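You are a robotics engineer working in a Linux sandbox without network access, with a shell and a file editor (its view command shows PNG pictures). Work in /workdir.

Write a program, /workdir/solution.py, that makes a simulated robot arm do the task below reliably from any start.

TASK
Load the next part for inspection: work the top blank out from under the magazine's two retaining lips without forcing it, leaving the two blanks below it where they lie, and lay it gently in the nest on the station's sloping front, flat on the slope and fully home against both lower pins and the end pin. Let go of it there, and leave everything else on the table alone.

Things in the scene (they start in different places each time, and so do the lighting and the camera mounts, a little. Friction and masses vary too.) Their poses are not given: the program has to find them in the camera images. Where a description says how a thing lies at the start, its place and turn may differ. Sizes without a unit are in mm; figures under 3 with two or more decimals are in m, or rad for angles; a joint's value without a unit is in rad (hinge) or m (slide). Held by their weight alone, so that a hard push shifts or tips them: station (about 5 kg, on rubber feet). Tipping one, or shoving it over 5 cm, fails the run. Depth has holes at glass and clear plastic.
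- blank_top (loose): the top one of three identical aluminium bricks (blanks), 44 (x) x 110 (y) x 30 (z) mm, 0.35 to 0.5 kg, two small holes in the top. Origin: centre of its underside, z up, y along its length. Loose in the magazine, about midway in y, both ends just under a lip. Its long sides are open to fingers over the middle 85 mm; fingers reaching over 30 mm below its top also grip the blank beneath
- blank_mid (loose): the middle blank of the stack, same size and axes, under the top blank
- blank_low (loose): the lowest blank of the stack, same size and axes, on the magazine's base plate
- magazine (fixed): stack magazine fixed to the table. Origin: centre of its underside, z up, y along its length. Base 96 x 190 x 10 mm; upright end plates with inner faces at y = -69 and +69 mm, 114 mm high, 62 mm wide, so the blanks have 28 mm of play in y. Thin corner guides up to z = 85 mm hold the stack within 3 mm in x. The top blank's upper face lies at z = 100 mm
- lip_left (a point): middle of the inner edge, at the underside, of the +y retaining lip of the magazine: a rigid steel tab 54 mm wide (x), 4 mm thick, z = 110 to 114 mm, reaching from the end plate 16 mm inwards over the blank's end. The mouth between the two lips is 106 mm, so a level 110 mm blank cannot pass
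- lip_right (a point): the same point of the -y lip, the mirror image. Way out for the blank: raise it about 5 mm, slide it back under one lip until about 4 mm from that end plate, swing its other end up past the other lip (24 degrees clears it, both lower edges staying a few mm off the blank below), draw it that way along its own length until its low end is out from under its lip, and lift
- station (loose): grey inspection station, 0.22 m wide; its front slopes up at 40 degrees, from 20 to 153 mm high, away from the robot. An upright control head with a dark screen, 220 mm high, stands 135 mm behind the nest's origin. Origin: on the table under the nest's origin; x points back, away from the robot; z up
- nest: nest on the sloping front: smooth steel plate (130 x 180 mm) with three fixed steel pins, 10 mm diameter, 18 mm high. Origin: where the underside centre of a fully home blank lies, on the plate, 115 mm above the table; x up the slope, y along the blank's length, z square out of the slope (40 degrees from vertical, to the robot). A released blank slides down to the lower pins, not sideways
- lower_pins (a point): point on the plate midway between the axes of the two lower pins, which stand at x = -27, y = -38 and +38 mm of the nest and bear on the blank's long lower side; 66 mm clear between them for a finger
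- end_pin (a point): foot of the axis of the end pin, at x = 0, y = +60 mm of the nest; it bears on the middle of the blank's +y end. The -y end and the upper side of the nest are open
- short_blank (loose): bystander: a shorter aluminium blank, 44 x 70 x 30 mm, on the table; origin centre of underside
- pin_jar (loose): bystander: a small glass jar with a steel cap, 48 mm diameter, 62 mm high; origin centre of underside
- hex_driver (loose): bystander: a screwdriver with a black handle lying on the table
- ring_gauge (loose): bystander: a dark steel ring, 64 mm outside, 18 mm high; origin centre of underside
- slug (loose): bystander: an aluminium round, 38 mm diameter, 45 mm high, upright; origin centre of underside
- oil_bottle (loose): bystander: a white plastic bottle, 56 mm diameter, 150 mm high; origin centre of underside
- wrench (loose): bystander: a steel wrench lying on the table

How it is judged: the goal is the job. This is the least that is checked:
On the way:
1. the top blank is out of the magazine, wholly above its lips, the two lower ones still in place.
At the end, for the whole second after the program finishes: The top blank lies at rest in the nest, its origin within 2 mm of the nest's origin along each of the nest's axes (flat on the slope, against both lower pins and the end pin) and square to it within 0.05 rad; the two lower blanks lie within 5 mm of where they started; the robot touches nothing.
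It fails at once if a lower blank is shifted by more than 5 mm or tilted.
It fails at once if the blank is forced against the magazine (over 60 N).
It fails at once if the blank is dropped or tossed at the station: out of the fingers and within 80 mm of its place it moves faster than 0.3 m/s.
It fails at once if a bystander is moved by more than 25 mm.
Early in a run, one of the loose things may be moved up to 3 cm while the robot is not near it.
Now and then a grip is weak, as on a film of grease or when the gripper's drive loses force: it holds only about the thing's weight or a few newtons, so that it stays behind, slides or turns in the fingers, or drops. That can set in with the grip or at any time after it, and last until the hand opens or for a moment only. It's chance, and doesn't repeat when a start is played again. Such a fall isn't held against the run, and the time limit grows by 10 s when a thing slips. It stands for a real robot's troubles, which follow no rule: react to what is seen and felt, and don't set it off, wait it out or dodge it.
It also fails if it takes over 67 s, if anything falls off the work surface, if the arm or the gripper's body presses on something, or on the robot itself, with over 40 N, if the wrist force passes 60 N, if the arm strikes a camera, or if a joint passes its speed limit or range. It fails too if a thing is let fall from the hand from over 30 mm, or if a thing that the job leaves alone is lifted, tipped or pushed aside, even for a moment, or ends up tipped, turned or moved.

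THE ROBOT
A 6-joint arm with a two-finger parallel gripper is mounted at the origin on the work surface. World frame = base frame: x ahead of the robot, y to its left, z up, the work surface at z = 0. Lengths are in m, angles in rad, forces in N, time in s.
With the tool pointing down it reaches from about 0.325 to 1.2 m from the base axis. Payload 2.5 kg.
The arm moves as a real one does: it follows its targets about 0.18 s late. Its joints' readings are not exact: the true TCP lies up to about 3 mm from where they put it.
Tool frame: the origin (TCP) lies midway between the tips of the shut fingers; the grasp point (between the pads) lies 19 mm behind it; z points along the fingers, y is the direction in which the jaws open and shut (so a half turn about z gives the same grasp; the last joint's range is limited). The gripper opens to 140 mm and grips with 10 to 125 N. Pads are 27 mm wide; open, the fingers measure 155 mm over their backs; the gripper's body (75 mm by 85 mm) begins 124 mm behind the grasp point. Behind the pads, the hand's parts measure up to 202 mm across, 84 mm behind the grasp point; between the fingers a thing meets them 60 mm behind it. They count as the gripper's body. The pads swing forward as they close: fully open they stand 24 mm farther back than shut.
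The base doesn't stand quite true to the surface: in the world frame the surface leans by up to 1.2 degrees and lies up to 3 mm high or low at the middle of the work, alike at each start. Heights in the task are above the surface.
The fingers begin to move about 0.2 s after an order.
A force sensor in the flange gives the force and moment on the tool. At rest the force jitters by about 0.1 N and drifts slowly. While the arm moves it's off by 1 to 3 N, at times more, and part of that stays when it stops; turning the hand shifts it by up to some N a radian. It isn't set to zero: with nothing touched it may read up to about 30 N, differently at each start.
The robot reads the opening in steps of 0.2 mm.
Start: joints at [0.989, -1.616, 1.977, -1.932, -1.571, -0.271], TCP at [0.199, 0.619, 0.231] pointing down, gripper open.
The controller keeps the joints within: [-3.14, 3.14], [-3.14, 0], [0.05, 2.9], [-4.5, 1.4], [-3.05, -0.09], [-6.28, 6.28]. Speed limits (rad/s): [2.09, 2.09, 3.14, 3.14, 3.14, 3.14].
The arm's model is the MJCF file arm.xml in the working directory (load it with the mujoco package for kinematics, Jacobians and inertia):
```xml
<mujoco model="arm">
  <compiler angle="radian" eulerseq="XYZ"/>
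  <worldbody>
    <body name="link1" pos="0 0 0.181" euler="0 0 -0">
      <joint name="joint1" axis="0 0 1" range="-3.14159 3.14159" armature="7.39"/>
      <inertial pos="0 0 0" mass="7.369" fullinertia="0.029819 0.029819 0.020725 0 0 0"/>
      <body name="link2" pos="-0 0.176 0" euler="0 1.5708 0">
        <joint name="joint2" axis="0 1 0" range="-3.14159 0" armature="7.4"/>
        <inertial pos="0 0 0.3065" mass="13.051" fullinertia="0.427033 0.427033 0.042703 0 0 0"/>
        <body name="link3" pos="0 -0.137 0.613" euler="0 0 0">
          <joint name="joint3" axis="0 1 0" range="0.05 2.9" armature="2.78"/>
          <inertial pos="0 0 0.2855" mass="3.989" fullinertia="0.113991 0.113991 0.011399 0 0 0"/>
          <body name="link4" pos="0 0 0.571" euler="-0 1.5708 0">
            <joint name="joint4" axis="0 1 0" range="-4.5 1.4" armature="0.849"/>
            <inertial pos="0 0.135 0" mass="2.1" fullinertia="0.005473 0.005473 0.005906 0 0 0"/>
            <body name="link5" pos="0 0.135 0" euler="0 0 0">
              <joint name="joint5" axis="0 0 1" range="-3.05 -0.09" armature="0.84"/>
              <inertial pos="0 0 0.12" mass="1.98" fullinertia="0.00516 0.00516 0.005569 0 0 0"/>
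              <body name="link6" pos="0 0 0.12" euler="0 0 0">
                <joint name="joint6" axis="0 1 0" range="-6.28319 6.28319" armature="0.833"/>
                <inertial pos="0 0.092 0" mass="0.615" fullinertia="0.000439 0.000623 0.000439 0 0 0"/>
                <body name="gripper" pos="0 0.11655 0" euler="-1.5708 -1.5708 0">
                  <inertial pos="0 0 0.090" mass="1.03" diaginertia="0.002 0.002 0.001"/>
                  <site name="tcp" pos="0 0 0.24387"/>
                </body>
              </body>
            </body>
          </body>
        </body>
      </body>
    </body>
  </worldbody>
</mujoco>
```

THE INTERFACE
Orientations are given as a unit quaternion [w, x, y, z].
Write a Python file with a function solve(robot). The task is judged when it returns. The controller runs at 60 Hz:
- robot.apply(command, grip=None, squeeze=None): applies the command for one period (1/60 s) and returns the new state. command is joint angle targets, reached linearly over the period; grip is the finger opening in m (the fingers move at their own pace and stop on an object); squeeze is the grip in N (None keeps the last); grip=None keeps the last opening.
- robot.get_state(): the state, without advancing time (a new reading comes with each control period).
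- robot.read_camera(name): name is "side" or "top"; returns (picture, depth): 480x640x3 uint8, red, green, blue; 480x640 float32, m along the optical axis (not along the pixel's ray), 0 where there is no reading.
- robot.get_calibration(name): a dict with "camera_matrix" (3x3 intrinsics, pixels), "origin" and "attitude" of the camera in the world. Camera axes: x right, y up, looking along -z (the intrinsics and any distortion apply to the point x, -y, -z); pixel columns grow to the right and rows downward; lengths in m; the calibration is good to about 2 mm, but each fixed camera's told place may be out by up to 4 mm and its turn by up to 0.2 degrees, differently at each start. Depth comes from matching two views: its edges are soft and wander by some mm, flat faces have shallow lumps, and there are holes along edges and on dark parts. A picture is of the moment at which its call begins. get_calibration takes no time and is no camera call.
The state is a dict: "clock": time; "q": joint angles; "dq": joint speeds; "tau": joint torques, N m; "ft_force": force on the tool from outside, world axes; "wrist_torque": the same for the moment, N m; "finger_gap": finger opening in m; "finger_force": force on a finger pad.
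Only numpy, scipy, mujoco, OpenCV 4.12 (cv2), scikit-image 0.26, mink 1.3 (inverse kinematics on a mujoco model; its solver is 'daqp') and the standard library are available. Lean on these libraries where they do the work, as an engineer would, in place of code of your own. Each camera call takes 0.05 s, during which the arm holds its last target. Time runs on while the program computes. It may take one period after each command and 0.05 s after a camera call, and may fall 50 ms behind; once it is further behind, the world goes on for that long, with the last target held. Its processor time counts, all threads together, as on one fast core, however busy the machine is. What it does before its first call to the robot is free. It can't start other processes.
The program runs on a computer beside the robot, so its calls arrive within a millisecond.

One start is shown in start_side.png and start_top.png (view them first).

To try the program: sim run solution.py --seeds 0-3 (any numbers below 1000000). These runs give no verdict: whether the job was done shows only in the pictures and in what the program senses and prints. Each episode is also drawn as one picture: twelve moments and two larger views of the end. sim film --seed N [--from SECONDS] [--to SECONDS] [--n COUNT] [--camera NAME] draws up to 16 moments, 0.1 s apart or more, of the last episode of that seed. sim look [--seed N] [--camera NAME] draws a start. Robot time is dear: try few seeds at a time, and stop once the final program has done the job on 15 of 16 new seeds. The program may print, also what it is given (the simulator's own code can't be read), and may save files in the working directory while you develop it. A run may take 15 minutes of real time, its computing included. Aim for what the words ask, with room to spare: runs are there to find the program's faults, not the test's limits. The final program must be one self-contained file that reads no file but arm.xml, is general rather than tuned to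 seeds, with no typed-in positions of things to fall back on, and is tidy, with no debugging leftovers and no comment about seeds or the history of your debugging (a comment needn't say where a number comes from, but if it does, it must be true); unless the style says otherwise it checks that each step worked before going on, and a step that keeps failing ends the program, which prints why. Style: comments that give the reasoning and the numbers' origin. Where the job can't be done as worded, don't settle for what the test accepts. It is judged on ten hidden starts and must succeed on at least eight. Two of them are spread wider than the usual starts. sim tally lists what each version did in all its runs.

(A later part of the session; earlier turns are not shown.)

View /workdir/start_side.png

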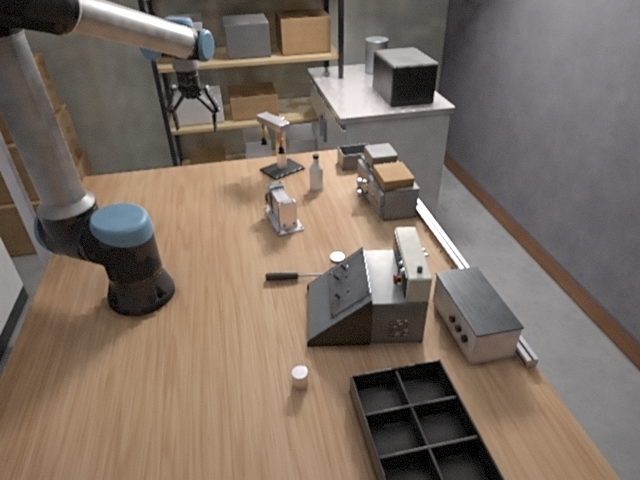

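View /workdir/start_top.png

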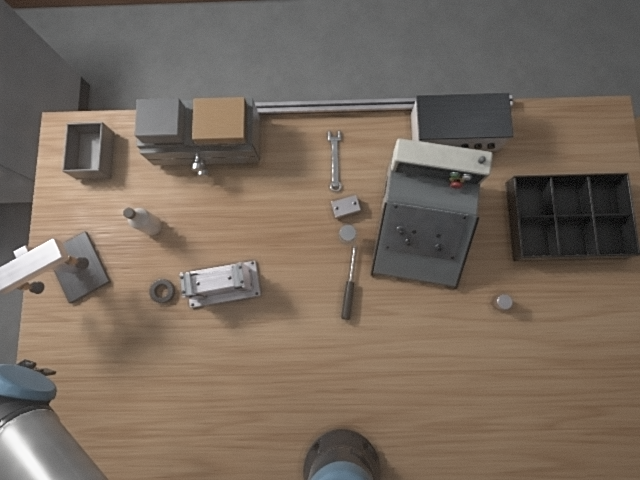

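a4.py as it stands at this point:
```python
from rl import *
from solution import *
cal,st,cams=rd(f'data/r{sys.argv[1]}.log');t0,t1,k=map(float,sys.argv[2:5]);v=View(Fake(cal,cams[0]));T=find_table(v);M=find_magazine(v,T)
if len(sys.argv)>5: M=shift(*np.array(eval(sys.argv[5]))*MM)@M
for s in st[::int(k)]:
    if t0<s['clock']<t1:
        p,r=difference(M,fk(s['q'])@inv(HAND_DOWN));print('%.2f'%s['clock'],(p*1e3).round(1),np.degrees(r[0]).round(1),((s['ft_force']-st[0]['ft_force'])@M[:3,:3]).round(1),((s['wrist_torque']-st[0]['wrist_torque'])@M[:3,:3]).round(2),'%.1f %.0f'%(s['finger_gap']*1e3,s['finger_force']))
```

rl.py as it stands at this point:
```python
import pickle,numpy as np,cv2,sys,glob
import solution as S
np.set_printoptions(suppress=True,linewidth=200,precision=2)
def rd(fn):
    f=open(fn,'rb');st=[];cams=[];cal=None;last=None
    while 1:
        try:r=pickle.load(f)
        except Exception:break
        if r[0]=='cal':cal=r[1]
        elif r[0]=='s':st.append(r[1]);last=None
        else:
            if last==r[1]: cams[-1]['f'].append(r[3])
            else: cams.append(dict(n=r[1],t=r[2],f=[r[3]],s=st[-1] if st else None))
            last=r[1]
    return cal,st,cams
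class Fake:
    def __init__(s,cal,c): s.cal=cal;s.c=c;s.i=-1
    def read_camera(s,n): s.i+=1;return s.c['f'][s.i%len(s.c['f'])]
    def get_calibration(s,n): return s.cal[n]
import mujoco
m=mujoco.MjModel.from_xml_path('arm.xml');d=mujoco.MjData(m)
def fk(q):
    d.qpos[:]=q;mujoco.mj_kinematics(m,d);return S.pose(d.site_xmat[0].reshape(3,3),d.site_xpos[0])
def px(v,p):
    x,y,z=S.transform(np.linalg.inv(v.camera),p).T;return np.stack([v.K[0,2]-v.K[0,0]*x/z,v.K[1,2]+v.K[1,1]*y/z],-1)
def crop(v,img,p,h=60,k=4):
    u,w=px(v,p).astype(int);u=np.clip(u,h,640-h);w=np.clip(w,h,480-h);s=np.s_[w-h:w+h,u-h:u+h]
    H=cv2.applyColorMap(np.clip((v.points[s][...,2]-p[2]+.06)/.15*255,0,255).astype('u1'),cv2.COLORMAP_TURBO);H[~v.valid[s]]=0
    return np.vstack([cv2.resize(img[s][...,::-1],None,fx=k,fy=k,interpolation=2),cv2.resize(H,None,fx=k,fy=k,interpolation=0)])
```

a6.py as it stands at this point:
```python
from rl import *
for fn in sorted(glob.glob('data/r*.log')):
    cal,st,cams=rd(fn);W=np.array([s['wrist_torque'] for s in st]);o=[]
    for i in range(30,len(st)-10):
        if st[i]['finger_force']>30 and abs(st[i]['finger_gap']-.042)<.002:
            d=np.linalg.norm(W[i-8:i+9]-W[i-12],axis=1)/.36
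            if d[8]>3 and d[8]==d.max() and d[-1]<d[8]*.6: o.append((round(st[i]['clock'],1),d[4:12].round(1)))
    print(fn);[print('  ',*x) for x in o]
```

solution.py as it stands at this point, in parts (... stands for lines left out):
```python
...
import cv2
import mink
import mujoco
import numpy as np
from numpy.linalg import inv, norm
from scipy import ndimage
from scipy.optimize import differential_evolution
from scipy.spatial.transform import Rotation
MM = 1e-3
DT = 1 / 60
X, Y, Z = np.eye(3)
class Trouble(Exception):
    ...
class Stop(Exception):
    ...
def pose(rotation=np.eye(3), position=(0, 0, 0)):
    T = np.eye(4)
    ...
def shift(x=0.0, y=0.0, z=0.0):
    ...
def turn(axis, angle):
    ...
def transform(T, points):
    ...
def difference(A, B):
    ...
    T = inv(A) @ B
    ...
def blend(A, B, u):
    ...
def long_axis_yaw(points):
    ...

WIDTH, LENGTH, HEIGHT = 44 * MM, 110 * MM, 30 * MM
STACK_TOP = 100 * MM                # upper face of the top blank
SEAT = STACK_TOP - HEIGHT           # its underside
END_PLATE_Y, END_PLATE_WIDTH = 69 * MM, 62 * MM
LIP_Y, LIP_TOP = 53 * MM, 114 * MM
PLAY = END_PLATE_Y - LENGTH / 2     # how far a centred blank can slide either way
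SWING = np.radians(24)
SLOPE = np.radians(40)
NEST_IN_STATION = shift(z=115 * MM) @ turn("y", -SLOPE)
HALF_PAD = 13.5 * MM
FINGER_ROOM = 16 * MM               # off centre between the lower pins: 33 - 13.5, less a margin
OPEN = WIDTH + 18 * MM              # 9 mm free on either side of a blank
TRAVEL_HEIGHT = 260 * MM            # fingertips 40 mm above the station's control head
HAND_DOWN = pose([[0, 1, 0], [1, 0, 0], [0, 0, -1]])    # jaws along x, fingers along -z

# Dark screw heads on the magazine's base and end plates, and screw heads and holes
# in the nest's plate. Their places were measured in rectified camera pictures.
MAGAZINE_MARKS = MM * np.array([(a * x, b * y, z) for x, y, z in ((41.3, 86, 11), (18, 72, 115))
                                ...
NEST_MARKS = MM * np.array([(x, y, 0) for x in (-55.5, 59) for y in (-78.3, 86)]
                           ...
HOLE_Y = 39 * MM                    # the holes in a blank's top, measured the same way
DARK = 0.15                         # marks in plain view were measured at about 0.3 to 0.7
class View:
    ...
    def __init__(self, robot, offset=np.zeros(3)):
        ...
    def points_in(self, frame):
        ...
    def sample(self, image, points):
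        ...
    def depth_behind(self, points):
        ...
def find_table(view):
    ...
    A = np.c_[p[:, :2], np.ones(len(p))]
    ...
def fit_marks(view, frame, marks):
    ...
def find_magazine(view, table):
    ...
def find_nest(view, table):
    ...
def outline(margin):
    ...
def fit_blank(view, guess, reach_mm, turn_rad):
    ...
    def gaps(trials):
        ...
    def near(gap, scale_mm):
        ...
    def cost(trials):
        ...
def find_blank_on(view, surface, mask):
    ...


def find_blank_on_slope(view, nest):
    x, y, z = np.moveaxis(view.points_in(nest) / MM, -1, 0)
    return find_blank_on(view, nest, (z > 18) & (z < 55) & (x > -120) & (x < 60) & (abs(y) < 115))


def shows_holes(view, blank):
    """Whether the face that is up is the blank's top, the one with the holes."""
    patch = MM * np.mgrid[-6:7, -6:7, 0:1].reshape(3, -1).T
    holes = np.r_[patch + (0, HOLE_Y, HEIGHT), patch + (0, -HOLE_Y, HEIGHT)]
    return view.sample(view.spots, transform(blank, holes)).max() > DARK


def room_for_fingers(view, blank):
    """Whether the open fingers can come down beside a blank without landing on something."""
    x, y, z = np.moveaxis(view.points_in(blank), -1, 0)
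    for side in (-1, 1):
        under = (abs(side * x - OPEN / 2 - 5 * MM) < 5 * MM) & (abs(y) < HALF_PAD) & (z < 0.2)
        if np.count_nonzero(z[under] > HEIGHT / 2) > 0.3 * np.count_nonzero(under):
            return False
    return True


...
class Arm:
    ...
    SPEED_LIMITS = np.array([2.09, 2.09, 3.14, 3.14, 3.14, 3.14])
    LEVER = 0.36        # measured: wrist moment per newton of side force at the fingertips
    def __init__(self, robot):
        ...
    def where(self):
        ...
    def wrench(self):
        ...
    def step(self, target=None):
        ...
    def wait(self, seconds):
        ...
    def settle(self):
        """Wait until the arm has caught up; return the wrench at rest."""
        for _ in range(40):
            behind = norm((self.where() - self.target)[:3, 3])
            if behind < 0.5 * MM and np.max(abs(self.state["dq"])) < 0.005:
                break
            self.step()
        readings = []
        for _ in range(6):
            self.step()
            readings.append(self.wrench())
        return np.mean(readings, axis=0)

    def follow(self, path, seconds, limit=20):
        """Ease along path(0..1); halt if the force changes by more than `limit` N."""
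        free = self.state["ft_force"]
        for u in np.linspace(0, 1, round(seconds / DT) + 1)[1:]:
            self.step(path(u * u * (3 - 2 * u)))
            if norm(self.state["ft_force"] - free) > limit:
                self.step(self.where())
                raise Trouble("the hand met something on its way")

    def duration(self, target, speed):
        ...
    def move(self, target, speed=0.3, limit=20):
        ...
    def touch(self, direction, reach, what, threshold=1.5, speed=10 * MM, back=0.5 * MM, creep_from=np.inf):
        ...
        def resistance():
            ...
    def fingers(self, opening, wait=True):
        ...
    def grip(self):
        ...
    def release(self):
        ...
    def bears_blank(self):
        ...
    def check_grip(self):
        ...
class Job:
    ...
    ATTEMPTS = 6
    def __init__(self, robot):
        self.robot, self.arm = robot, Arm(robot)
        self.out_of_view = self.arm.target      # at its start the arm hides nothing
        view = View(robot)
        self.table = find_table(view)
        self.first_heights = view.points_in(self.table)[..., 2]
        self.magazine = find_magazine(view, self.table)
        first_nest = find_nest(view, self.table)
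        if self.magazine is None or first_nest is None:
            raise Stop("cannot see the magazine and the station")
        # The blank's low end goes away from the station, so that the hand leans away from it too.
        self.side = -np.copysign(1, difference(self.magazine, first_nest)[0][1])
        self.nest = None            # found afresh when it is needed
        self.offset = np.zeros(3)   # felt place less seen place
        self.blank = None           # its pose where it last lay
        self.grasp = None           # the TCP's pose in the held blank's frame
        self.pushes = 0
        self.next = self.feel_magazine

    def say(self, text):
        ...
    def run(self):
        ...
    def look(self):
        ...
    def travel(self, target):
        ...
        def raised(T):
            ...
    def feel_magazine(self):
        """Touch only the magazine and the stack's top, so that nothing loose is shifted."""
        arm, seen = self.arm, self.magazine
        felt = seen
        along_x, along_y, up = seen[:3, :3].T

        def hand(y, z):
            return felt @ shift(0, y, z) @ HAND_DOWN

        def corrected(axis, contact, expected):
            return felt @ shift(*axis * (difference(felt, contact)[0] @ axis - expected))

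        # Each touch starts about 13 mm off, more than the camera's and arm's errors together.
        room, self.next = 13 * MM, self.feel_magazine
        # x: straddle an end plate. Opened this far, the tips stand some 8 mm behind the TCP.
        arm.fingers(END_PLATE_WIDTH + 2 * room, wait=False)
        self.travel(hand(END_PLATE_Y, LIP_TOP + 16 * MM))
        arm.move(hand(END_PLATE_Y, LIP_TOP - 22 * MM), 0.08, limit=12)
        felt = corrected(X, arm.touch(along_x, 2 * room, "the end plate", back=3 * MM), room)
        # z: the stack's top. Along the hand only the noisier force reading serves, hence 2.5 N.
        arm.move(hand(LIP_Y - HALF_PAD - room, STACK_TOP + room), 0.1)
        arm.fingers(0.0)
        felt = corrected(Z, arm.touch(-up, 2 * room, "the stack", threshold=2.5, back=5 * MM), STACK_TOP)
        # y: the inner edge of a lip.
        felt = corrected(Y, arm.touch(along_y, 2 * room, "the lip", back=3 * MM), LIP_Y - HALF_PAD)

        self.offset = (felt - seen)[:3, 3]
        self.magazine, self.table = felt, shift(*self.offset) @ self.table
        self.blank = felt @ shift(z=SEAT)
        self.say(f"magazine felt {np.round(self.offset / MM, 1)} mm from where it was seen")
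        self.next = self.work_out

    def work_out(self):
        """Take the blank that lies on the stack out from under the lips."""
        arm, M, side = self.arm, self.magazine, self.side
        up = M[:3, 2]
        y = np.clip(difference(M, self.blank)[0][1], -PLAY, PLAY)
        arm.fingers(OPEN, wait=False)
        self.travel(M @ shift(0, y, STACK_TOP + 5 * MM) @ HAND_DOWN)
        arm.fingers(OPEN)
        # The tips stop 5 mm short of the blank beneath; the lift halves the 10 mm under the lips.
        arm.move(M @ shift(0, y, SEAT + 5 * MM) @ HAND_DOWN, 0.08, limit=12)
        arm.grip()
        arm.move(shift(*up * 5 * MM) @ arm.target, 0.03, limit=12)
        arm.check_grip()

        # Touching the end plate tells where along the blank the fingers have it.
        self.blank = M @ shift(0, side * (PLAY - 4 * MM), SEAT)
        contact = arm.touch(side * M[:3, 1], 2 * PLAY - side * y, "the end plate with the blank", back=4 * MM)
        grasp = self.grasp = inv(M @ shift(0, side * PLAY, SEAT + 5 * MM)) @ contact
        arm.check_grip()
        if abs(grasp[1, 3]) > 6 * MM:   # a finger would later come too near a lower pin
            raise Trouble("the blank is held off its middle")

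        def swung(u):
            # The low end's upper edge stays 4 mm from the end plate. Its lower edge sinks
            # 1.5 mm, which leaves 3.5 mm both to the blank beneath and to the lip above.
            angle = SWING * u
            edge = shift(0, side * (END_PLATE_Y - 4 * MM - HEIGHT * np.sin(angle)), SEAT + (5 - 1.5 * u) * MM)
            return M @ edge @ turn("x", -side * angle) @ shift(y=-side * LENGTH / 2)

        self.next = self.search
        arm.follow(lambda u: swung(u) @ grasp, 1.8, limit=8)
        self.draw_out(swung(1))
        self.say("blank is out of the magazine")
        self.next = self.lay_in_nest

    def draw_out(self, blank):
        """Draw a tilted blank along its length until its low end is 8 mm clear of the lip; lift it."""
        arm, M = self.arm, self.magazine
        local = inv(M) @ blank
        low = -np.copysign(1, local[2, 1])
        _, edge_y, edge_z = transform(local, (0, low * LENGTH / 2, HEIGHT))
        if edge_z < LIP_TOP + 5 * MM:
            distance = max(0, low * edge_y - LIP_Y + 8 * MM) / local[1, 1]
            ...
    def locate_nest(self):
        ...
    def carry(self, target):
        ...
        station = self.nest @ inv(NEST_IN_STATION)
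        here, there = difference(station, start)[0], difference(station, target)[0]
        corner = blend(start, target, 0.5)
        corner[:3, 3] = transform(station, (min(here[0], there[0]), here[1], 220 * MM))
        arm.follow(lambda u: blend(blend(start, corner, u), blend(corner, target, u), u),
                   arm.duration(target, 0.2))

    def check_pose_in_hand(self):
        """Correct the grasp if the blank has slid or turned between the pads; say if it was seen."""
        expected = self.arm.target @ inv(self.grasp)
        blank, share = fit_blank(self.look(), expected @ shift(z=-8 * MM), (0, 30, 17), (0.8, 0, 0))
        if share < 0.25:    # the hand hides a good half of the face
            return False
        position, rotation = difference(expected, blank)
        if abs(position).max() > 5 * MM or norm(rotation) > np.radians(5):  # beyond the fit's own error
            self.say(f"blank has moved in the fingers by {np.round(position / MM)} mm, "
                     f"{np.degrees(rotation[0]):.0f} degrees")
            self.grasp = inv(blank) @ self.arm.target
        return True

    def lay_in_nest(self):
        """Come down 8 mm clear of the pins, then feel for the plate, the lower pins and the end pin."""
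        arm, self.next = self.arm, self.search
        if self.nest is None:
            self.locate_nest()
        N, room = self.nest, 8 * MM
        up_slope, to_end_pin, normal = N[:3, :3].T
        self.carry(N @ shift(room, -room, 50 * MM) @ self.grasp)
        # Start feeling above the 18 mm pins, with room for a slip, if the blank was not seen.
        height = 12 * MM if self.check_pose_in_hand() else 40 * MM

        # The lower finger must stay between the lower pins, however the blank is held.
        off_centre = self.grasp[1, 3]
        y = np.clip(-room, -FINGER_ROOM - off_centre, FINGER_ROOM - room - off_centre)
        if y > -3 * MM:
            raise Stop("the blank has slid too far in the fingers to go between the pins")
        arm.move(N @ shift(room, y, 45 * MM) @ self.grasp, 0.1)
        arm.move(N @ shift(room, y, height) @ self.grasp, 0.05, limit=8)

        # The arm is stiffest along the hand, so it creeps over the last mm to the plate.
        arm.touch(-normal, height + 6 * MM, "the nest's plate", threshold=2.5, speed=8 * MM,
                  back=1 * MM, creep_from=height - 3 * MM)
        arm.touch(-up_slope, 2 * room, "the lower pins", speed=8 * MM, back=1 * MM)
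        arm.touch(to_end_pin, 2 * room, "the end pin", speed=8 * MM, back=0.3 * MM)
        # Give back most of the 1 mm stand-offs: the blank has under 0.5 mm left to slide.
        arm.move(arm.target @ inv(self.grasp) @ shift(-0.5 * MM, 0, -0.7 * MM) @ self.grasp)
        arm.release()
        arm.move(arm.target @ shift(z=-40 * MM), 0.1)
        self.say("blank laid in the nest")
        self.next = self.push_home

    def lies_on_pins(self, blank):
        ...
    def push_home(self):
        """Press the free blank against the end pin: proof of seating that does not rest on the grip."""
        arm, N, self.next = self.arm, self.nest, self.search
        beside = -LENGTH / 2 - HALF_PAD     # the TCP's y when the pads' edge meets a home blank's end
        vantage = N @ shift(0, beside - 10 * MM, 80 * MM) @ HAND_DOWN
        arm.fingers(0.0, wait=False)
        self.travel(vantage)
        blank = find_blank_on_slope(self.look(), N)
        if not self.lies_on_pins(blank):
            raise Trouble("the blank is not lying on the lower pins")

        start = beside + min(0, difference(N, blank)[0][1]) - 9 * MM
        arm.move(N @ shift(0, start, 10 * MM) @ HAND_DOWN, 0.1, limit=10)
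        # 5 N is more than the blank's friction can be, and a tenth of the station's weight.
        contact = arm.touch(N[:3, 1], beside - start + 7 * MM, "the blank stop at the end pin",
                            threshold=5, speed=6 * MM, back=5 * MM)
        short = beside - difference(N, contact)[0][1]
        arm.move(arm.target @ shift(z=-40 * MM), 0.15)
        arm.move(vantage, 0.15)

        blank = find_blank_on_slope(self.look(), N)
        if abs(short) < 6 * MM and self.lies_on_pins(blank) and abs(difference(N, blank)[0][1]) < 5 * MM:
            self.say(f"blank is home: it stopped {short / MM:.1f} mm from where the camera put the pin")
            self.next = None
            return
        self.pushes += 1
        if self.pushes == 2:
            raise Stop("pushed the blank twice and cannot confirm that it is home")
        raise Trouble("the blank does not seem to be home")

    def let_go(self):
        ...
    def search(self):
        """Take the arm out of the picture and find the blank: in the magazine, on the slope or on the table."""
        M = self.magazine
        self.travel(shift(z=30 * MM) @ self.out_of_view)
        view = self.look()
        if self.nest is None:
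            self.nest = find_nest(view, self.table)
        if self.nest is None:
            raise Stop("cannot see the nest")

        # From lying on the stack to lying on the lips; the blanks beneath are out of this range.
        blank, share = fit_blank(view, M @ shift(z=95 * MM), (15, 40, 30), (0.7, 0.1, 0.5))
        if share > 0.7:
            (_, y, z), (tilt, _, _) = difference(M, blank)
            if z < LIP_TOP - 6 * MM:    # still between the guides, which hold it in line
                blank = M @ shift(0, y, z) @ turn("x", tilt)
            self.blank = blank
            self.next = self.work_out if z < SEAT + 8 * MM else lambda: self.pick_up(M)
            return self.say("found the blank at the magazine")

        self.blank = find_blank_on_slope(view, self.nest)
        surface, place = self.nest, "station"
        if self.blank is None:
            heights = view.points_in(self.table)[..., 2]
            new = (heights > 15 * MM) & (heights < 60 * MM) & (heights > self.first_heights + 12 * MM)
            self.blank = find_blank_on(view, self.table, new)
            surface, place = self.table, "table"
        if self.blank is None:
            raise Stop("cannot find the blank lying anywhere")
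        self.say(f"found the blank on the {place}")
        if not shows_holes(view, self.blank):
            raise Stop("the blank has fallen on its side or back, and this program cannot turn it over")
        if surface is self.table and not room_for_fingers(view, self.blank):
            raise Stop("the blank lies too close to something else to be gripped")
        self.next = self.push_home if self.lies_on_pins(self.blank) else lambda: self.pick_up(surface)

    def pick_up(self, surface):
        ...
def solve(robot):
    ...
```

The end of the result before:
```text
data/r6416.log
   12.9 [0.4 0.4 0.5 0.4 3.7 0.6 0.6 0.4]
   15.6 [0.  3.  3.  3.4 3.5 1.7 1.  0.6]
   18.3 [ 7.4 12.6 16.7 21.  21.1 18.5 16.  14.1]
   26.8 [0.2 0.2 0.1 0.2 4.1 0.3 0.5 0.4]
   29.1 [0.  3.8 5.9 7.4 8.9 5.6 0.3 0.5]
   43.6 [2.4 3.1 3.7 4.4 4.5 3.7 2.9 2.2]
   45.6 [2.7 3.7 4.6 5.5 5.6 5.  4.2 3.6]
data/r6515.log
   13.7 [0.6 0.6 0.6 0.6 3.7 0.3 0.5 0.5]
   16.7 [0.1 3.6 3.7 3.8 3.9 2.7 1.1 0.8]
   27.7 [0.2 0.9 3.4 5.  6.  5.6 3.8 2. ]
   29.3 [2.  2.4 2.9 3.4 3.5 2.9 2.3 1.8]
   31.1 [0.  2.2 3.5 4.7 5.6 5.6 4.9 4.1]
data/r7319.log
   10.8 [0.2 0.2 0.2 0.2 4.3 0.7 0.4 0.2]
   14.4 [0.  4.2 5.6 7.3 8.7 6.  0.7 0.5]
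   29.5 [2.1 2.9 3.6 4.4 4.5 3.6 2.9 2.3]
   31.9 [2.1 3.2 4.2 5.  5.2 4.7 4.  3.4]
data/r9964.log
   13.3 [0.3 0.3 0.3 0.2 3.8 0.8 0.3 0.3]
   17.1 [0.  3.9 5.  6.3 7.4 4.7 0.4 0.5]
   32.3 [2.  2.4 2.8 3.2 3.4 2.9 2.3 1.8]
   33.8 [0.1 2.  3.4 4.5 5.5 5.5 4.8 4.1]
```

```bash
cd /workdir; python - <<'E'
s=open('solution.py').read()
def rep(a,b):
    global s
    assert s.count(a)==1,a
    s=s.replace(a,b)
rep("SWING = np.radians(24)\n","SWING = np.radians(26)              # 24 clears the lip; 2 more cost no room at the low end\n")
rep("FINGER_ROOM = 16 * MM ","FINGER_ROOM = 15 * MM ")
rep('''about 13 mm off, more than the camera's and arm's errors together.
        room, self.next = 13 * MM, self.feel_magazine''','''15 mm off; the camera's and the arm's errors can add up to about 11.
        room = 15 * MM''')
rep("some 8 mm behind","some 9 mm behind")
rep("LIP_TOP - 22 * MM","LIP_TOP - 25 * MM")
rep('''        contact = arm.touch(side * M[:3, 1], 2 * PLAY - side * y, "the end plate with the blank", back=4 * MM)
''','''        outwards = side * M[:3, 1]
        arm.touch(outwards, 2 * PLAY - side * y, "the end plate with the blank")
        # A grip that yields to little more than the blank's weight is better renewed here.
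        contact = arm.touch(outwards, 2.5 * MM, "the grip hold 6 N", threshold=6, speed=6 * MM, back=4 * MM)
''')
a=s.index("        def swung(u):");b=s.index("        self.draw_out(swung(1))")
s=s[:a]+'''        def swung(u):
            # The low end's upper edge stays 4 mm from the end plate. The underside, which at
            # first overhangs the blank beneath, rises from it steadily, 2.5 to 5.5 mm: a blank
            # that has sunk in the fingers is lifted off that one, not ground into it.
            # This ends 2 mm under the near lip and some 10 mm above the far one.
            angle = SWING * u
            edge_y = END_PLATE_Y - 4 * MM - HEIGHT * np.sin(angle)
            edge_z = SEAT + (2.5 + 3 * u) * MM - max(0, edge_y - LENGTH / 2) * np.tan(angle)
            return M @ shift(0, side * edge_y, edge_z) @ turn("x", -side * angle) @ shift(y=-side * LENGTH / 2)

        # Coming down to the start of the swing shows whether the blank has sunk already.
        arm.move(swung(0) @ grasp, 0.008, limit=3)
        arm.check_grip()
        self.next = self.search
        arm.follow(lambda u: swung(u) @ grasp, 1.8, limit=6)
'''+s[b:]
rep("Come down 8 mm clear","Come down 9 mm clear")
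rep("self.nest, 8 * MM\n","self.nest, 9 * MM\n")
rep("abs(short) < 6 * MM","abs(short) < 7 * MM")
rep("beside - start + 7 * MM","beside - start + 8 * MM")
open('solution.py','w').write(s)
E
cat > fault.txt <<'E'

# development only: imitate slips by opening the fingers for a moment, unknown to the program
_F = FAULTS
_st = dict(t=None, done=False)
_ap = _Rec.apply
def _apply(s, q, grip=None, squeeze=None):
    f = _F.get(s.name[6:10]); now = s.r.get_state()['clock']
    if f and _st['t'] is not None and 0 <= now - _st['t'] - f[1] + .2 < f[2]: grip = .0455
    return _ap(s, q, grip, squeeze)
_Rec.apply = _apply
def _hook(cls, name, key, cond=lambda *a, **k: True):
    g = getattr(cls, name)
    def h(s, *a, **k):
        r = s.robot; f = _F.get(r.name[6:10])
        if f and f[0] == key and _st['t'] is None and cond(*a, **k): _st['t'] = r.get_state()['clock']; print('   FAULT', f, _st['t'])
        return g(s, *a, **k)
    setattr(cls, name, h)
_hook(Arm, 'follow', 'swing', lambda p, t, limit=0: t == 1.8)
_hook(Job, 'draw_out', 'draw'); _hook(Job, 'carry', 'carry'); _hook(Job, 'check_pose_in_hand', 'hover')
_hook(Arm, 'touch', 'end', lambda d, r, w, **k: 'with the blank' in w)
E
cat > mkf.sh <<'E'
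(cat solution.py wrap.txt; sed "s/= FAULTS/= $1/" fault.txt) > devf.py
E
bash mkf.sh "{'3473':('end',.9,.07),'6082':('draw',.9,.5),'3160':('carry',1.1,.5),'6015':('carry',.5,.06)}"; sim run devf.py --seeds 2-5; sim tally | tail -2
```

```text
seed 2: ran (49.09 s, 0.49 s of it while the program computed)
  peaks (forces smoothed over 0.04 s; joint_speed as a share of its limit): {'wrist_N': 11.27, 'joint_speed': 0.57}
  printed:
    data/r3473.log
     11.3 s  magazine felt [-5.6 -0.5 -6. ] mm from where it was seen
       FAULT ('end', 0.9, 0.07) 14.2
     16.8 s  trouble: did not feel the grip hold 6 N
     27.6 s  blank is out of the magazine
       fit [0.  4.3 6.4] [ 1.6 -0.  -0. ] 0.44 holes True
       35.6 the nest's plate [ 9.  -9.  -0.2]
       37.7 the lower pins [-0.2 -9.   0.8]
       39.7 the end pin [ 0.8 -0.2  0.8]
     41.4 s  blank laid in the nest
       fit [-0.1 -0.5 -6.1] [ 0.7 -1.7  0.6] 1.0 holes True
       innest [ 2.6  0.7 -1.1] [ 0.7 -1.7 -0.5]
       46.0 the blank stop at the end pin [  0.  -68.1   5. ]
       fit [ 0.6 -0.1 -5.9] [0.4 0.4 0.9] 1.0 holes True
       innest [ 3.3  1.6 -0.9] [ 0.4  0.4 -0.3]
     47.6 s  blank is home: it stopped -0.2 mm from where the camera put the pin
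seed 3: ran (77.18 s, 0.57 s of it while the program computed)
  peaks (forces smoothed over 0.04 s; joint_speed as a share of its limit): {'wrist_N': 11.68, 'joint_speed': 0.77}
  printed:
    data/r6082.log
     12.3 s  magazine felt [-3.3  3.4 -1.7] mm from where it was seen
     20.2 s  trouble: the blank stayed behind
       FAULT ('draw', 0.9, 0.5) 29.4417
     30.9 s  trouble: the blank slipped out of the fingers
       fit [ -2.2   3.3 -25. ] [-1.   1.3  1.2] 1.0 holes True
     35.2 s  found the blank at the magazine
       43.2 the end plate with the blank [-103.6 -371.6   34.7]
       44.0 the grip hold 6 N [-103.6 -371.6   34.7]
     44.4 s  trouble: the blank is held off its middle
       46.0 anything under the blank [-106.1 -378.7   30.9]
       51.5 the end plate with the blank [-102.4 -393.6   33.7]
       52.2 the grip hold 6 N [-102.4 -393.7   33.7]
     57.3 s  blank is out of the magazine
       fit [0.  4.3 6.3] [ 1.7  0.  -0. ] 0.47 holes True
       64.5 the nest's plate [ 9.  -9.   0.2]
       66.3 the lower pins [ 1.6 -9.   1.2]
       68.2 the end pin [ 2.6 -2.4  1.2]
     69.9 s  blank laid in the nest
       fit [ 1.8  0.3 -5. ] [-0.4 -2.7  1.3] 1.0 holes True
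       innest [6.3 1.4 0. ] [-0.3 -2.7  3.1]
       74.1 the blank stop at the end pin [ -0.  -70.2   5. ]
       fit [ 0.7 -0.2 -5.2] [ 1.1 -2.5  0.5] 1.0 holes True
       innest [ 5.2  0.7 -0.2] [ 1.1 -2.5  1.9]
     75.7 s  blank is home: it stopped 2.0 mm from where the camera put the pin
seed 4: ran (30.46 s, 0.46 s of it while the program computed)
  peaks (forces smoothed over 0.04 s; joint_speed as a share of its limit): {'wrist_N': 11.49, 'joint_speed': 0.66}
  printed:
    data/r3160.log
     11.8 s  magazine felt [0.1 3.4 4.7] mm from where it was seen
     22.7 s  blank is out of the magazine
       FAULT ('carry', 1.1, 0.5) 23.3583
     25.0 s  trouble: the blank slipped out of the fingers
       fit [ -4.   48.3 -27.4] [34.   5.1  0.8] 0.38 holes False
       fit [-0.2  0.4 -5.1] [ 1.3 -0.   0.3] 1.0 holes False
     28.8 s  found the blank on the table
    Stopped: the blank has fallen on its side or back, and this program cannot turn it over
seed 5: ran (43.91 s, 0.42 s of it while the program computed)
  peaks (forces smoothed over 0.04 s; joint_speed as a share of its limit): {'wrist_N': 10.58, 'joint_speed': 0.61}
  printed:
    data/r6015.log
     12.0 s  magazine felt [-0.7 -0.2 -3.9] mm from where it was seen
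     22.5 s  blank is out of the magazine
       FAULT ('carry', 0.5, 0.06) 23.2083
       fit [ 0.  -2.8 -1. ] [ 1.3  0.  -0. ] 0.47 holes True
     25.7 s  blank has moved in the fingers by [ 0. -3. -9.] mm, 1 degrees
       30.3 the nest's plate [ 9.  -9.  -0.2]
       32.2 the lower pins [ 1.2 -9.   0.8]
       34.5 the end pin [2.2 1.  0.8]
     36.2 s  blank laid in the nest
       fit [-0.8 -0.2 -6.5] [-1.7  1.4 -1. ] 1.0 holes True
       innest [ 2.6  1.7 -1.5] [-1.7  1.4  0.1]
       40.9 the blank stop at the end pin [  0.  -72.3  -4. ]
       fit [-1.2 -1.1 -6.8] [-1.   2.7  0.2] 1.0 holes True
       innest [ 2.6  0.9 -1.8] [-1.   2.7  1.8]
     42.4 s  blank is home: it stopped -0.2 mm from where the camera put the pin
seed 2 drawn, picture: /workdir/pics/film_22_2.png
seed 3 drawn, picture: /workdir/pics/film_22_3.png
seed 4 drawn, picture: /workdir/pics/film_22_4.png
seed 5 drawn, picture: /workdir/pics/film_22_5.png
4 run
version 7, devf.py: 4 runs, on seeds 2-5; peak wrist force 12 N, highest fall 41 mm, largest shift of a thing to be left alone 127 mm
The program as it stands hasn't run.
```

View /workdir/pics/film_22_4.png

```bash
cd /workdir; python a4.py 6082 14 21 10 '[-3.3,3.4,-1.7]'| tr -s ' '; sim film --seed 4 --from 24.2 --to 25.8 --n 12 --camera side
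```

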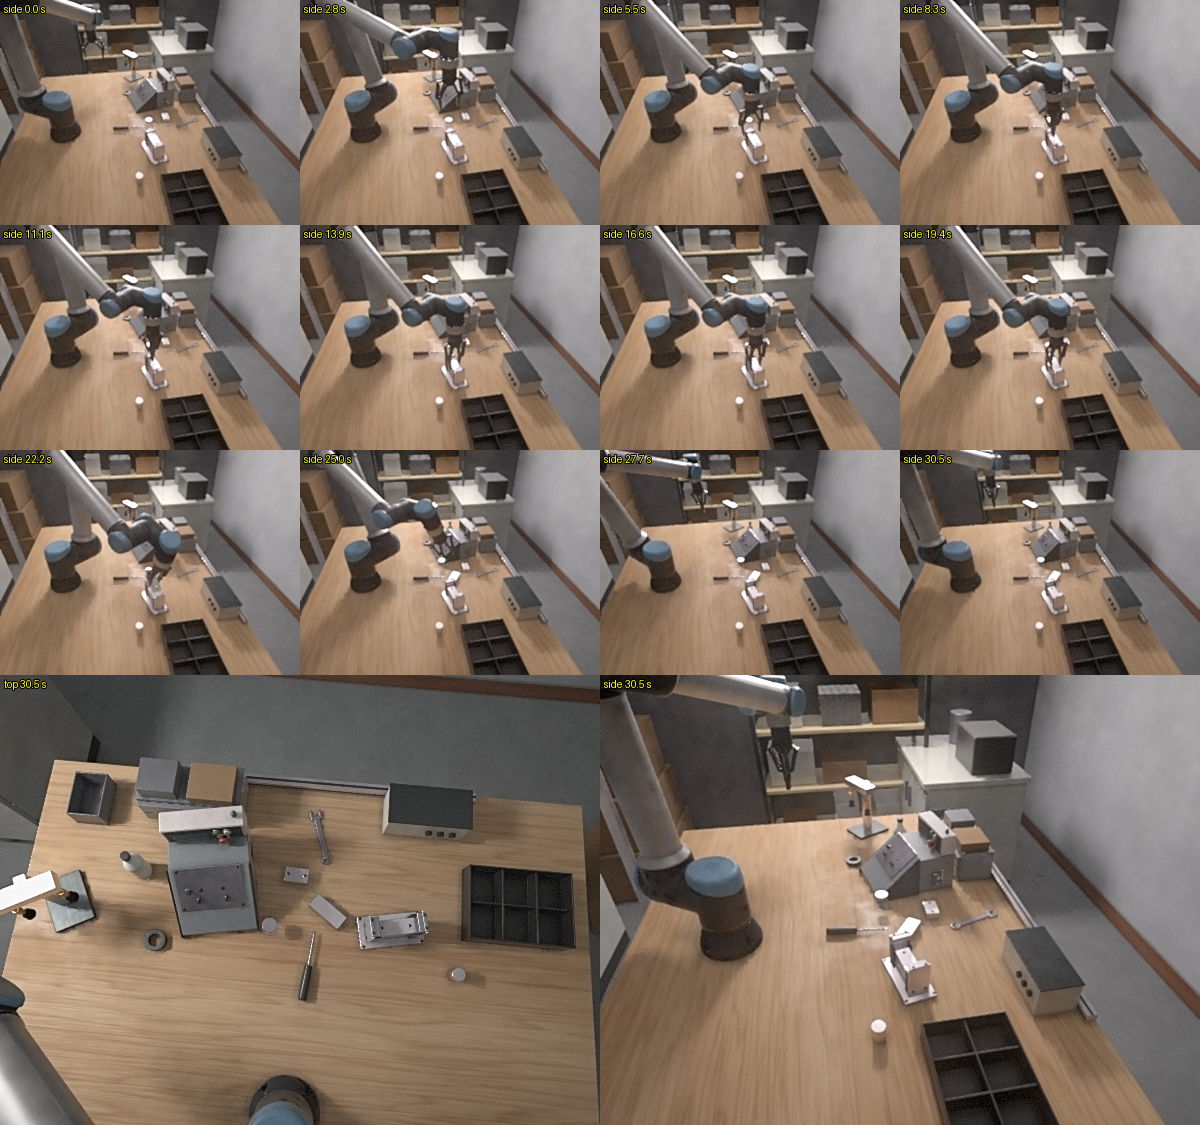

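```text
14.03 [ 0. 0. 75.] 0.0 [-0.6 0.4 0. ] [-0. 0. -0.01] 62.0 0
14.19 [ 0.1 -0.1 75.1] -0.0 [ 0.4 0.3 -0.6] [-0.21 -0.14 0. ] 43.1 22
14.36 [ 0.3 -0.2 75.3] -0.0 [0.4 0.4 3.1] [-0.18 -0.22 -0. ] 41.9 51
14.53 [ 0.3 -0.3 75.4] -0.0 [1. 0.8 3.4] [-0.03 -0.21 0. ] 41.9 52
14.69 [ 0.1 -0.1 75.4] -0.0 [-0. 0.3 -2.1] [-0.15 -0.07 -0. ] 41.9 51
14.86 [-0.2 0.2 76.9] 0.0 [-0.5 -0.1 -3.5] [-0.03 0.01 0. ] 41.9 49
15.03 [-0.2 0.3 78.9] 0.0 [-0.9 0.5 -5. ] [-0.02 0.01 0. ] 41.9 50
15.19 [-0.2 0.3 79.5] 0.0 [-0.2 0.5 -4.9] [-0.01 0.02 -0.01] 41.9 50
15.36 [-0.3 0.3 79.6] 0.0 [-0.7 0.5 -4.7] [-0.02 0.03 0.01] 41.9 50
15.53 [-0.3 0.3 79.6] 0.0 [-0.5 0.5 -4.8] [-0.02 0.01 -0. ] 41.9 50
15.69 [-0.3 0.3 79.6] 0.0 [-0.6 0.6 -4.8] [-0.01 0.02 -0. ] 41.9 50
15.86 [-0.3 0.3 79.6] 0.0 [-0.7 0.7 -5.1] [-0. 0.02 -0.01] 41.9 50
16.02 [-0.3 0.3 79.6] 0.0 [-1. 0.4 -5. ] [0.01 0.01 0. ] 41.9 50
16.19 [-0.3 0.3 79.6] 0.0 [-0.6 0.6 -4.8] [-0.01 0.03 -0.01] 41.9 50
16.36 [-0.3 0.3 79.6] 0.0 [-0.7 0.4 -4.8] [-0.02 0.02 0. ] 41.9 50
16.52 [-0.3 0.3 79.6] 0.0 [-0.4 0.5 -5. ] [-0. 0.01 -0. ] 41.9 50
16.69 [-0.3 -0.4 79.6] 0.0 [-0.8 0.3 -5. ] [0. 0.01 0.01] 41.9 50
16.86 [-0.2 -1.9 79.6] 0.0 [-0.7 0.8 -5. ] [0. 0.02 0.01] 41.9 50
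17.02 [-0.2 -3.6 79.6] 0.0 [-0.2 0.6 -4.8] [-0. 0. -0.] 41.9 50
17.19 [-0.2 -5.3 79.6] 0.0 [ 0.1 1.1 -4.4] [-0. 0.01 -0.02] 41.9 50
17.36 [-0.2 -6.9 79.6] 0.0 [-0.4 0.7 -4.6] [-0.01 0.01 0. ] 41.9 50
17.52 [-0.2 -8.6 79.6] 0.0 [-0.4 0.9 -5.2] [-0.01 0.01 0. ] 41.9 50
17.69 [ -0.3 -10.3 79.6] 0.0 [-0.3 0.6 -4.3] [-0.01 0.01 0.01] 41.9 50
17.86 [ -0.3 -11.9 79.6] 0.0 [-0.4 1. -4.5] [-0.01 0.01 0.01] 41.9 50
18.02 [ -0.3 -13.6 79.6] 0.0 [-0.2 0.6 -4.5] [-0. 0.01 0. ] 41.9 50
18.19 [ -0.2 -15.1 79.6] 0.1 [ 0.4 5.7 -3.6] [ 1.85 -0.06 -0.07] 41.9 50
18.36 [ -0.3 -14.8 79.6] 0.0 [ 0. 1. -4.4] [-0.04 0.01 -0.01] 41.9 50
18.52 [ -0.2 -14.4 79.6] 0.0 [ 0. 0.7 -4.3] [-0. 0.01 -0. ] 41.9 50
18.69 [ -0.3 -14.6 79.6] 0.0 [-0.3 0.8 -4.9] [0.01 0. 0.01] 41.9 50
18.86 [ -0.3 -15.1 79.5] 0.1 [ 0.3 5.5 -4.1] [ 1.57 -0.06 -0.07] 41.9 50
19.02 [ -0.3 -14.4 79.5] 0.1 [ 0.1 -0.3 -4.1] [-0.12 0.01 -0. ] 41.9 50
19.19 [ -0.2 -11.5 79.6] 0.0 [-0.6 0.7 -4.8] [ 0.01 0.03 -0. ] 41.9 50
19.36 [ -0.2 -10.9 79.6] 0.0 [-0.8 0.1 -4.6] [-0.01 0.02 0. ] 41.9 50
19.52 [ -0.2 -10.9 79.6] 0.0 [-0.3 0.2 -4.6] [-0.02 0.01 -0. ] 41.9 50
19.69 [ -0.2 -10.9 79.1] 0.0 [-0.2 0.3 -4.3] [-0.02 0.01 0.01] 41.9 50
19.86 [ -0.3 -10.8 78.1] 0.0 [-0.1 0.4 -4.6] [-0.01 0.02 0.01] 41.9 50
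20.02 [ -0.2 -10.9 77.5] 0.0 [-0.7 1.5 -0.5] [ 0.18 0.24 -0.01] 41.9 51
20.19 [ -0.1 -11. 77.4] 0.0 [-1. 1.4 0.7] [ 0.25 0.33 -0. ] 41.9 51
20.36 [ -0.1 -11.1 77.4] 0.0 [-0.9 1.4 0.5] [ 0.27 0.34 -0. ] 41.9 51
20.52 [ -0. -11.1 77.5] 0.0 [-1. 1.9 0.9] [ 0.26 0.35 -0.01] 41.9 51
20.69 [ -0.2 -10.9 77.2] 0.0 [-0.3 0.6 -4.6] [0.01 0.02 0.01] 43.6 6
20.86 [ 0. -11.1 77.5] 0.0 [-0.5 0.2 -0.2] [-0.01 0.01 -0.01] 45.1 0
picture: /workdir/pics/part_0_4.png
```

```bash
cd /workdir; python - <<'E'
s=open('solution.py').read()
def rep(a,b):
    global s
    assert s.count(a)==1,a
    s=s.replace(a,b)
a=s.index('        """Wait until the arm has caught up');b=s.index("    def follow(")
s=s[:a]+'''        """Wait until the arm has been still for 0.1 s (0.8 s at most); return the wrench then."""
        readings, still = [], 0
        while still < 6 and len(readings) < 48:
            self.step()
            readings.append(self.wrench())
            still = still + 1 if np.max(abs(self.state["dq"])) < 0.004 else 0
        return np.mean(readings[-6:], axis=0)

'''+s[b:]
a=s.index("def shows_holes");b=s.index("def room_for_fingers")
s=s[:a]+'''def hole_darkness(view, blank, radius_mm):
    """The darkest spot near each of the two places where a blank has its holes."""
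    r = radius_mm
    patch = MM * np.mgrid[-r:r + 1, -r:r + 1, 0:1].reshape(3, -1).T
    holes = np.stack([patch + (0, HOLE_Y, HEIGHT), patch + (0, -HOLE_Y, HEIGHT)])
    return view.sample(view.spots, transform(blank, holes)).max(axis=1)


def find_blank_on_stack(view, magazine):
    """The lips hide the ends of a blank on the stack, so its holes must tell how far it has slid."""
    trials = [magazine @ shift(0, y, SEAT) for y in np.linspace(-PLAY, PLAY, 29)]
    return max(trials, key=lambda blank: np.sqrt(hole_darkness(view, blank, 2).clip(0)).sum())


'''+s[b:]
rep("if not shows_holes(view, self.blank):","if hole_darkness(view, self.blank, 6).max() < DARK:")
rep('''            if z < LIP_TOP - 6 * MM:    # still between the guides, which hold it in line
                blank = M @ shift(0, y, z) @ turn("x", tilt)
            self.blank = blank
            self.next = self.work_out if z < SEAT + 8 * MM else lambda: self.pick_up(M)
''','''            if z < SEAT + 8 * MM:
                self.blank, self.next = find_blank_on_stack(view, M), self.work_out
            else:
                propped = z < LIP_TOP - 6 * MM      # its low end is still in line, between the guides
                self.blank = M @ shift(0, y, z) @ turn("x", tilt) if propped else blank
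                self.next = lambda: self.pick_up(M)
''')
rep("abs(grasp[1, 3]) > 6 * MM","abs(grasp[1, 3]) > 8 * MM")
open('solution.py','w').write(s)
E
sed -i "s/shows_holes(v, P)/hole_darkness(v, P, 6).round(2)/" wrap.txt
cat > a7.py <<'E'
from rl import *
from solution import *
for fn in sorted(glob.glob('data/r*.log')):
    cal,st,cams=rd(fn);v=View(Fake(cal,cams[0]));M=find_magazine(v,find_table(v))
    for c in cams[:1]+[c for c in cams[1:] if fk(c['s']['q'])[1,3]>.6]:
        v=View(Fake(cal,c));B=find_blank_on_stack(v,M);print(fn,c['t'],(difference(M,B)[0]*1e3).round(1),hole_darkness(v,B,2))
E
python a7.py;  python a4.py 6082 42 44.2 15 '[-3.3,3.4,-1.7]'
```

```text
data/r3160.log 0.05 [-0.  0. 70.] [0.69 0.75]
data/r3160.log 28.8583 [-0.  5. 70.] [0.59 0.59]
data/r3473.log 0.05 [-0. -2. 70.] [0.65 0.61]
data/r6015.log 0.05 [ 0. -3. 70.] [0.55 0.7 ]
data/r6082.log 0.05 [ 0.  1. 70.] [0.55 0.61]
data/r6082.log 35.225 [ 0. -8. 70.] [0.69 0.88]
data/r6416.log 0.05 [ 0. -1. 70.] [0.71 0.7 ]
data/r6416.log 22.825 [ 0.  2. 70.] [0.73 0.55]
data/r6515.log 0.05 [ 0.  1. 70.] [0.53 0.52]
data/r7319.log 0.05 [ 0.  1. 70.] [0.64 0.53]
data/r9964.log 0.05 [ 0.  0. 70.] [0.66 0.69]
42.17 [-0.3  3.7 79.6] 0.0 [-0.3  1.1 -4.4] [0.06 0.02 0.  ] 41.9 51
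42.42 [-0.3  3.6 79.6] 0.0 [-0.3  0.9 -4.3] [ 0.06  0.01 -0.01] 41.9 51
42.67 [-0.2  1.7 79.6] 0.0 [-0.4  0.9 -3.9] [ 0.04  0.02 -0.  ] 41.9 51
42.92 [-0.3 -0.8 79.6] 0.0 [-0.3  1.  -4.9] [ 0.05  0.03 -0.  ] 41.9 51
43.17 [-0.3 -3.2 79.6] 0.0 [-0.4  6.  -3.3] [1.66 0.12 0.06] 41.9 51
43.42 [-0.2 -2.7 79.6] 0.0 [-0.8  0.7 -4.9] [0.06 0.01 0.01] 41.9 51
43.67 [-0.3 -2.6 79.6] 0.0 [-0.5  0.4 -4.3] [ 0.04  0.01 -0.01] 41.9 51
43.92 [-0.3 -3.2 79.4] 0.1 [-0.5  8.5 -3.3] [ 2.5  -0.08  0.12] 41.9 51
44.17 [-0.3  0.1 79.6] 0.0 [-0.2  1.1 -4.8] [ 0.09  0.01 -0.  ] 41.9 51
```

```bash
cd /workdir; python - <<'E'
s=open('solution.py').read()
def rep(a,b):
    global s
    assert s.count(a)==1,a
    s=s.replace(a,b)
rep("        self.blank = None           # its pose where it last lay\n","        self.blank = find_blank_on_stack(view, self.magazine)   # where it last lay\n")
rep('''        self.magazine, self.table = felt, shift(*self.offset) @ self.table
        self.blank = felt @ shift(z=SEAT)
''','''        self.magazine, self.table, self.blank = (shift(*self.offset) @ T for T in (seen, self.table, self.blank))
''')
open('solution.py','w').write(s)
E
bash mkf.sh "{'6515':('draw',1.55,.5),'9964':('hover',1.0,.5),'6416':('carry',1.25,.5),'7319':('swing',.8,.07)}"; sim run devf.py --seeds 6-9; sim tally | tail -2
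```

```text
seed 6: ran (58.6 s, 0.47 s of it while the program computed)
  peaks (forces smoothed over 0.04 s; joint_speed as a share of its limit): {'wrist_N': 11.82, 'joint_speed': 0.67}
  printed:
    data/r6515.log
     12.5 s  magazine felt [-0.8  1.4 -4.7] mm from where it was seen
       FAULT ('draw', 1.55, 0.5) 21.0667
     23.1 s  blank is out of the magazine
     23.2 s  trouble: the blank slipped out of the fingers
       fit [ -5.6 -12.6 -24.9] [-1.1 -0.9 -0.7] 0.91 holes [0.54 0.55]
     27.3 s  found the blank at the magazine
       33.7 the end plate with the blank [  15.1 -352.   -64.9]
       34.4 the grip hold 6 N [  15.1 -352.1  -64.9]
     39.5 s  blank is out of the magazine
       fit [ 0.  -2.1  6.8] [-1.1 -0.   0. ] 0.44 holes [0.15 0.61]
       46.2 the nest's plate [ 9.  -9.  -0.7]
       47.5 the lower pins [ 2.8 -9.   0.3]
       49.0 the end pin [ 3.8 -1.   0.3]
     50.7 s  blank laid in the nest
       fit [-0.5  0.6 -5.9] [-0.9  0.9  1.2] 1.0 holes [0.69 0.65]
       innest [ 2.8 -2.1 -0.9] [-0.9  0.9  1.8]
       55.5 the blank stop at the end pin [ -0.  -67.7   5. ]
       fit [ 0.1 -0.6 -6. ] [-0.9  0.7 -0.2] 1.0 holes [0.72 0.63]
       innest [ 4.3 -3.  -1. ] [-0.9  0.7  0.3]
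     57.1 s  blank is home: it stopped 0.8 mm from where the camera put the pin
seed 7: ran (40.58 s, 0.42 s of it while the program computed)
  peaks (forces smoothed over 0.04 s; joint_speed as a share of its limit): {'wrist_N': 16.35, 'joint_speed': 0.64}
  printed:
    data/r9964.log
     11.9 s  magazine felt [-1.5  3.6  1. ] mm from where it was seen
     22.4 s  blank is out of the magazine
       FAULT ('hover', 1.0, 0.5) 25.95
       fit [0.  3.3 8.3] [-0.9 -0.   0. ] 0.39 holes [0.41 0.74]
       29.4 the nest's plate [ 9.  -9.   4.8]
       30.6 the lower pins [ 3.3 -9.   5.8]
       31.8 the end pin [ 4.3 -4.3  5.8]
     33.4 s  blank laid in the nest
       fit [ 2.  1. -4.] [-1.3 -3.3  0. ] 1.0 holes [0.52 0.54]
       innest [ 5.9 -1.2  1. ] [-1.3 -3.3  1. ]
       37.5 the blank stop at the end pin [ -0. -72.   5.]
       fit [ 1.5 -0.8 -4.6] [-1.4  0.1 -0.6] 1.0 holes [0.49 0.58]
       innest [ 5.4 -1.9  0.4] [-1.4  0.1  0.2]
     39.0 s  blank is home: it stopped 3.9 mm from where the camera put the pin
seed 8: ran (29.38 s, 0.47 s of it while the program computed)
  peaks (forces smoothed over 0.04 s; joint_speed as a share of its limit): {'wrist_N': 9.69, 'joint_speed': 0.53}
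  printed:
    data/r6416.log
     11.6 s  magazine felt [-2.8  1.4 -6.4] mm from where it was seen
     21.9 s  blank is out of the magazine
       FAULT ('carry', 1.25, 0.5) 22.6083
     24.4 s  trouble: the blank slipped out of the fingers
       fit [ -1.4 -48.4 -27.4] [-34.1  -2.6   2.8] 0.39 holes [0.02 0.35]
       fit [ 4.8  1.8 -6.1] [  0.7  -2.6 -12. ] 1.0 holes [0.02 0.02]
     27.7 s  found the blank on the table
    Stopped: the blank has fallen on its side or back, and this program cannot turn it over
seed 9: ran (60.42 s, 0.52 s of it while the program computed)
  peaks (forces smoothed over 0.04 s; joint_speed as a share of its limit): {'wrist_N': 10.49, 'joint_speed': 0.6}
  printed:
    data/r7319.log
      9.5 s  magazine felt [-9.9 -2.7  4.2] mm from where it was seen
     15.7 s  trouble: the hand met something on its way
       FAULT ('swing', 0.8, 0.07) 22.0667
     23.0 s  trouble: the hand met something on its way
       fit [ -3.6  11.4 -25.3] [ 1.2 -3.5 -2.1] 0.95 holes [0.93 0.47]
     28.1 s  found the blank at the magazine
       34.2 the end plate with the blank [-64.8 368.9   2.2]
       34.9 the grip hold 6 N [-64.9 369.    2.2]
     39.9 s  blank is out of the magazine
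       fit [ 0.  -0.1  8.9] [-1. -0. -0.] 0.45 holes [0.51 0.54]
       47.2 the nest's plate [ 9.  -9.  -1.9]
       48.6 the lower pins [ 2.6 -9.  -0.9]
       50.6 the end pin [ 3.6  2.6 -0.9]
     52.2 s  blank laid in the nest
       fit [ 1.9 -1.2 -5.6] [-1.7 -2.1 -0. ] 1.0 holes [0.45 0.5 ]
       innest [ 6.1  0.9 -0.6] [-1.6 -2.1  2.1]
       57.4 the blank stop at the end pin [ -0.  -65.7   5. ]
       fit [ 0.6  0.5 -5.7] [-1.  -3.  -2.3] 1.0 holes [0.44 0.49]
       innest [ 5.2  2.4 -0.7] [-0.9 -3.   0.8]
     58.9 s  blank is home: it stopped -2.9 mm from where the camera put the pin
seed 6 drawn, picture: /workdir/pics/film_26_6.png
seed 7 drawn, picture: /workdir/pics/film_26_7.png
seed 8 drawn, picture: /workdir/pics/film_26_8.png
seed 9 drawn, picture: /workdir/pics/film_26_9.png
4 run
version 8, devf.py: 4 runs, on seeds 6-9; peak wrist force 16 N, highest fall 34 mm, largest shift of a thing to be left alone 104 mm
The program as it stands hasn't run.
```

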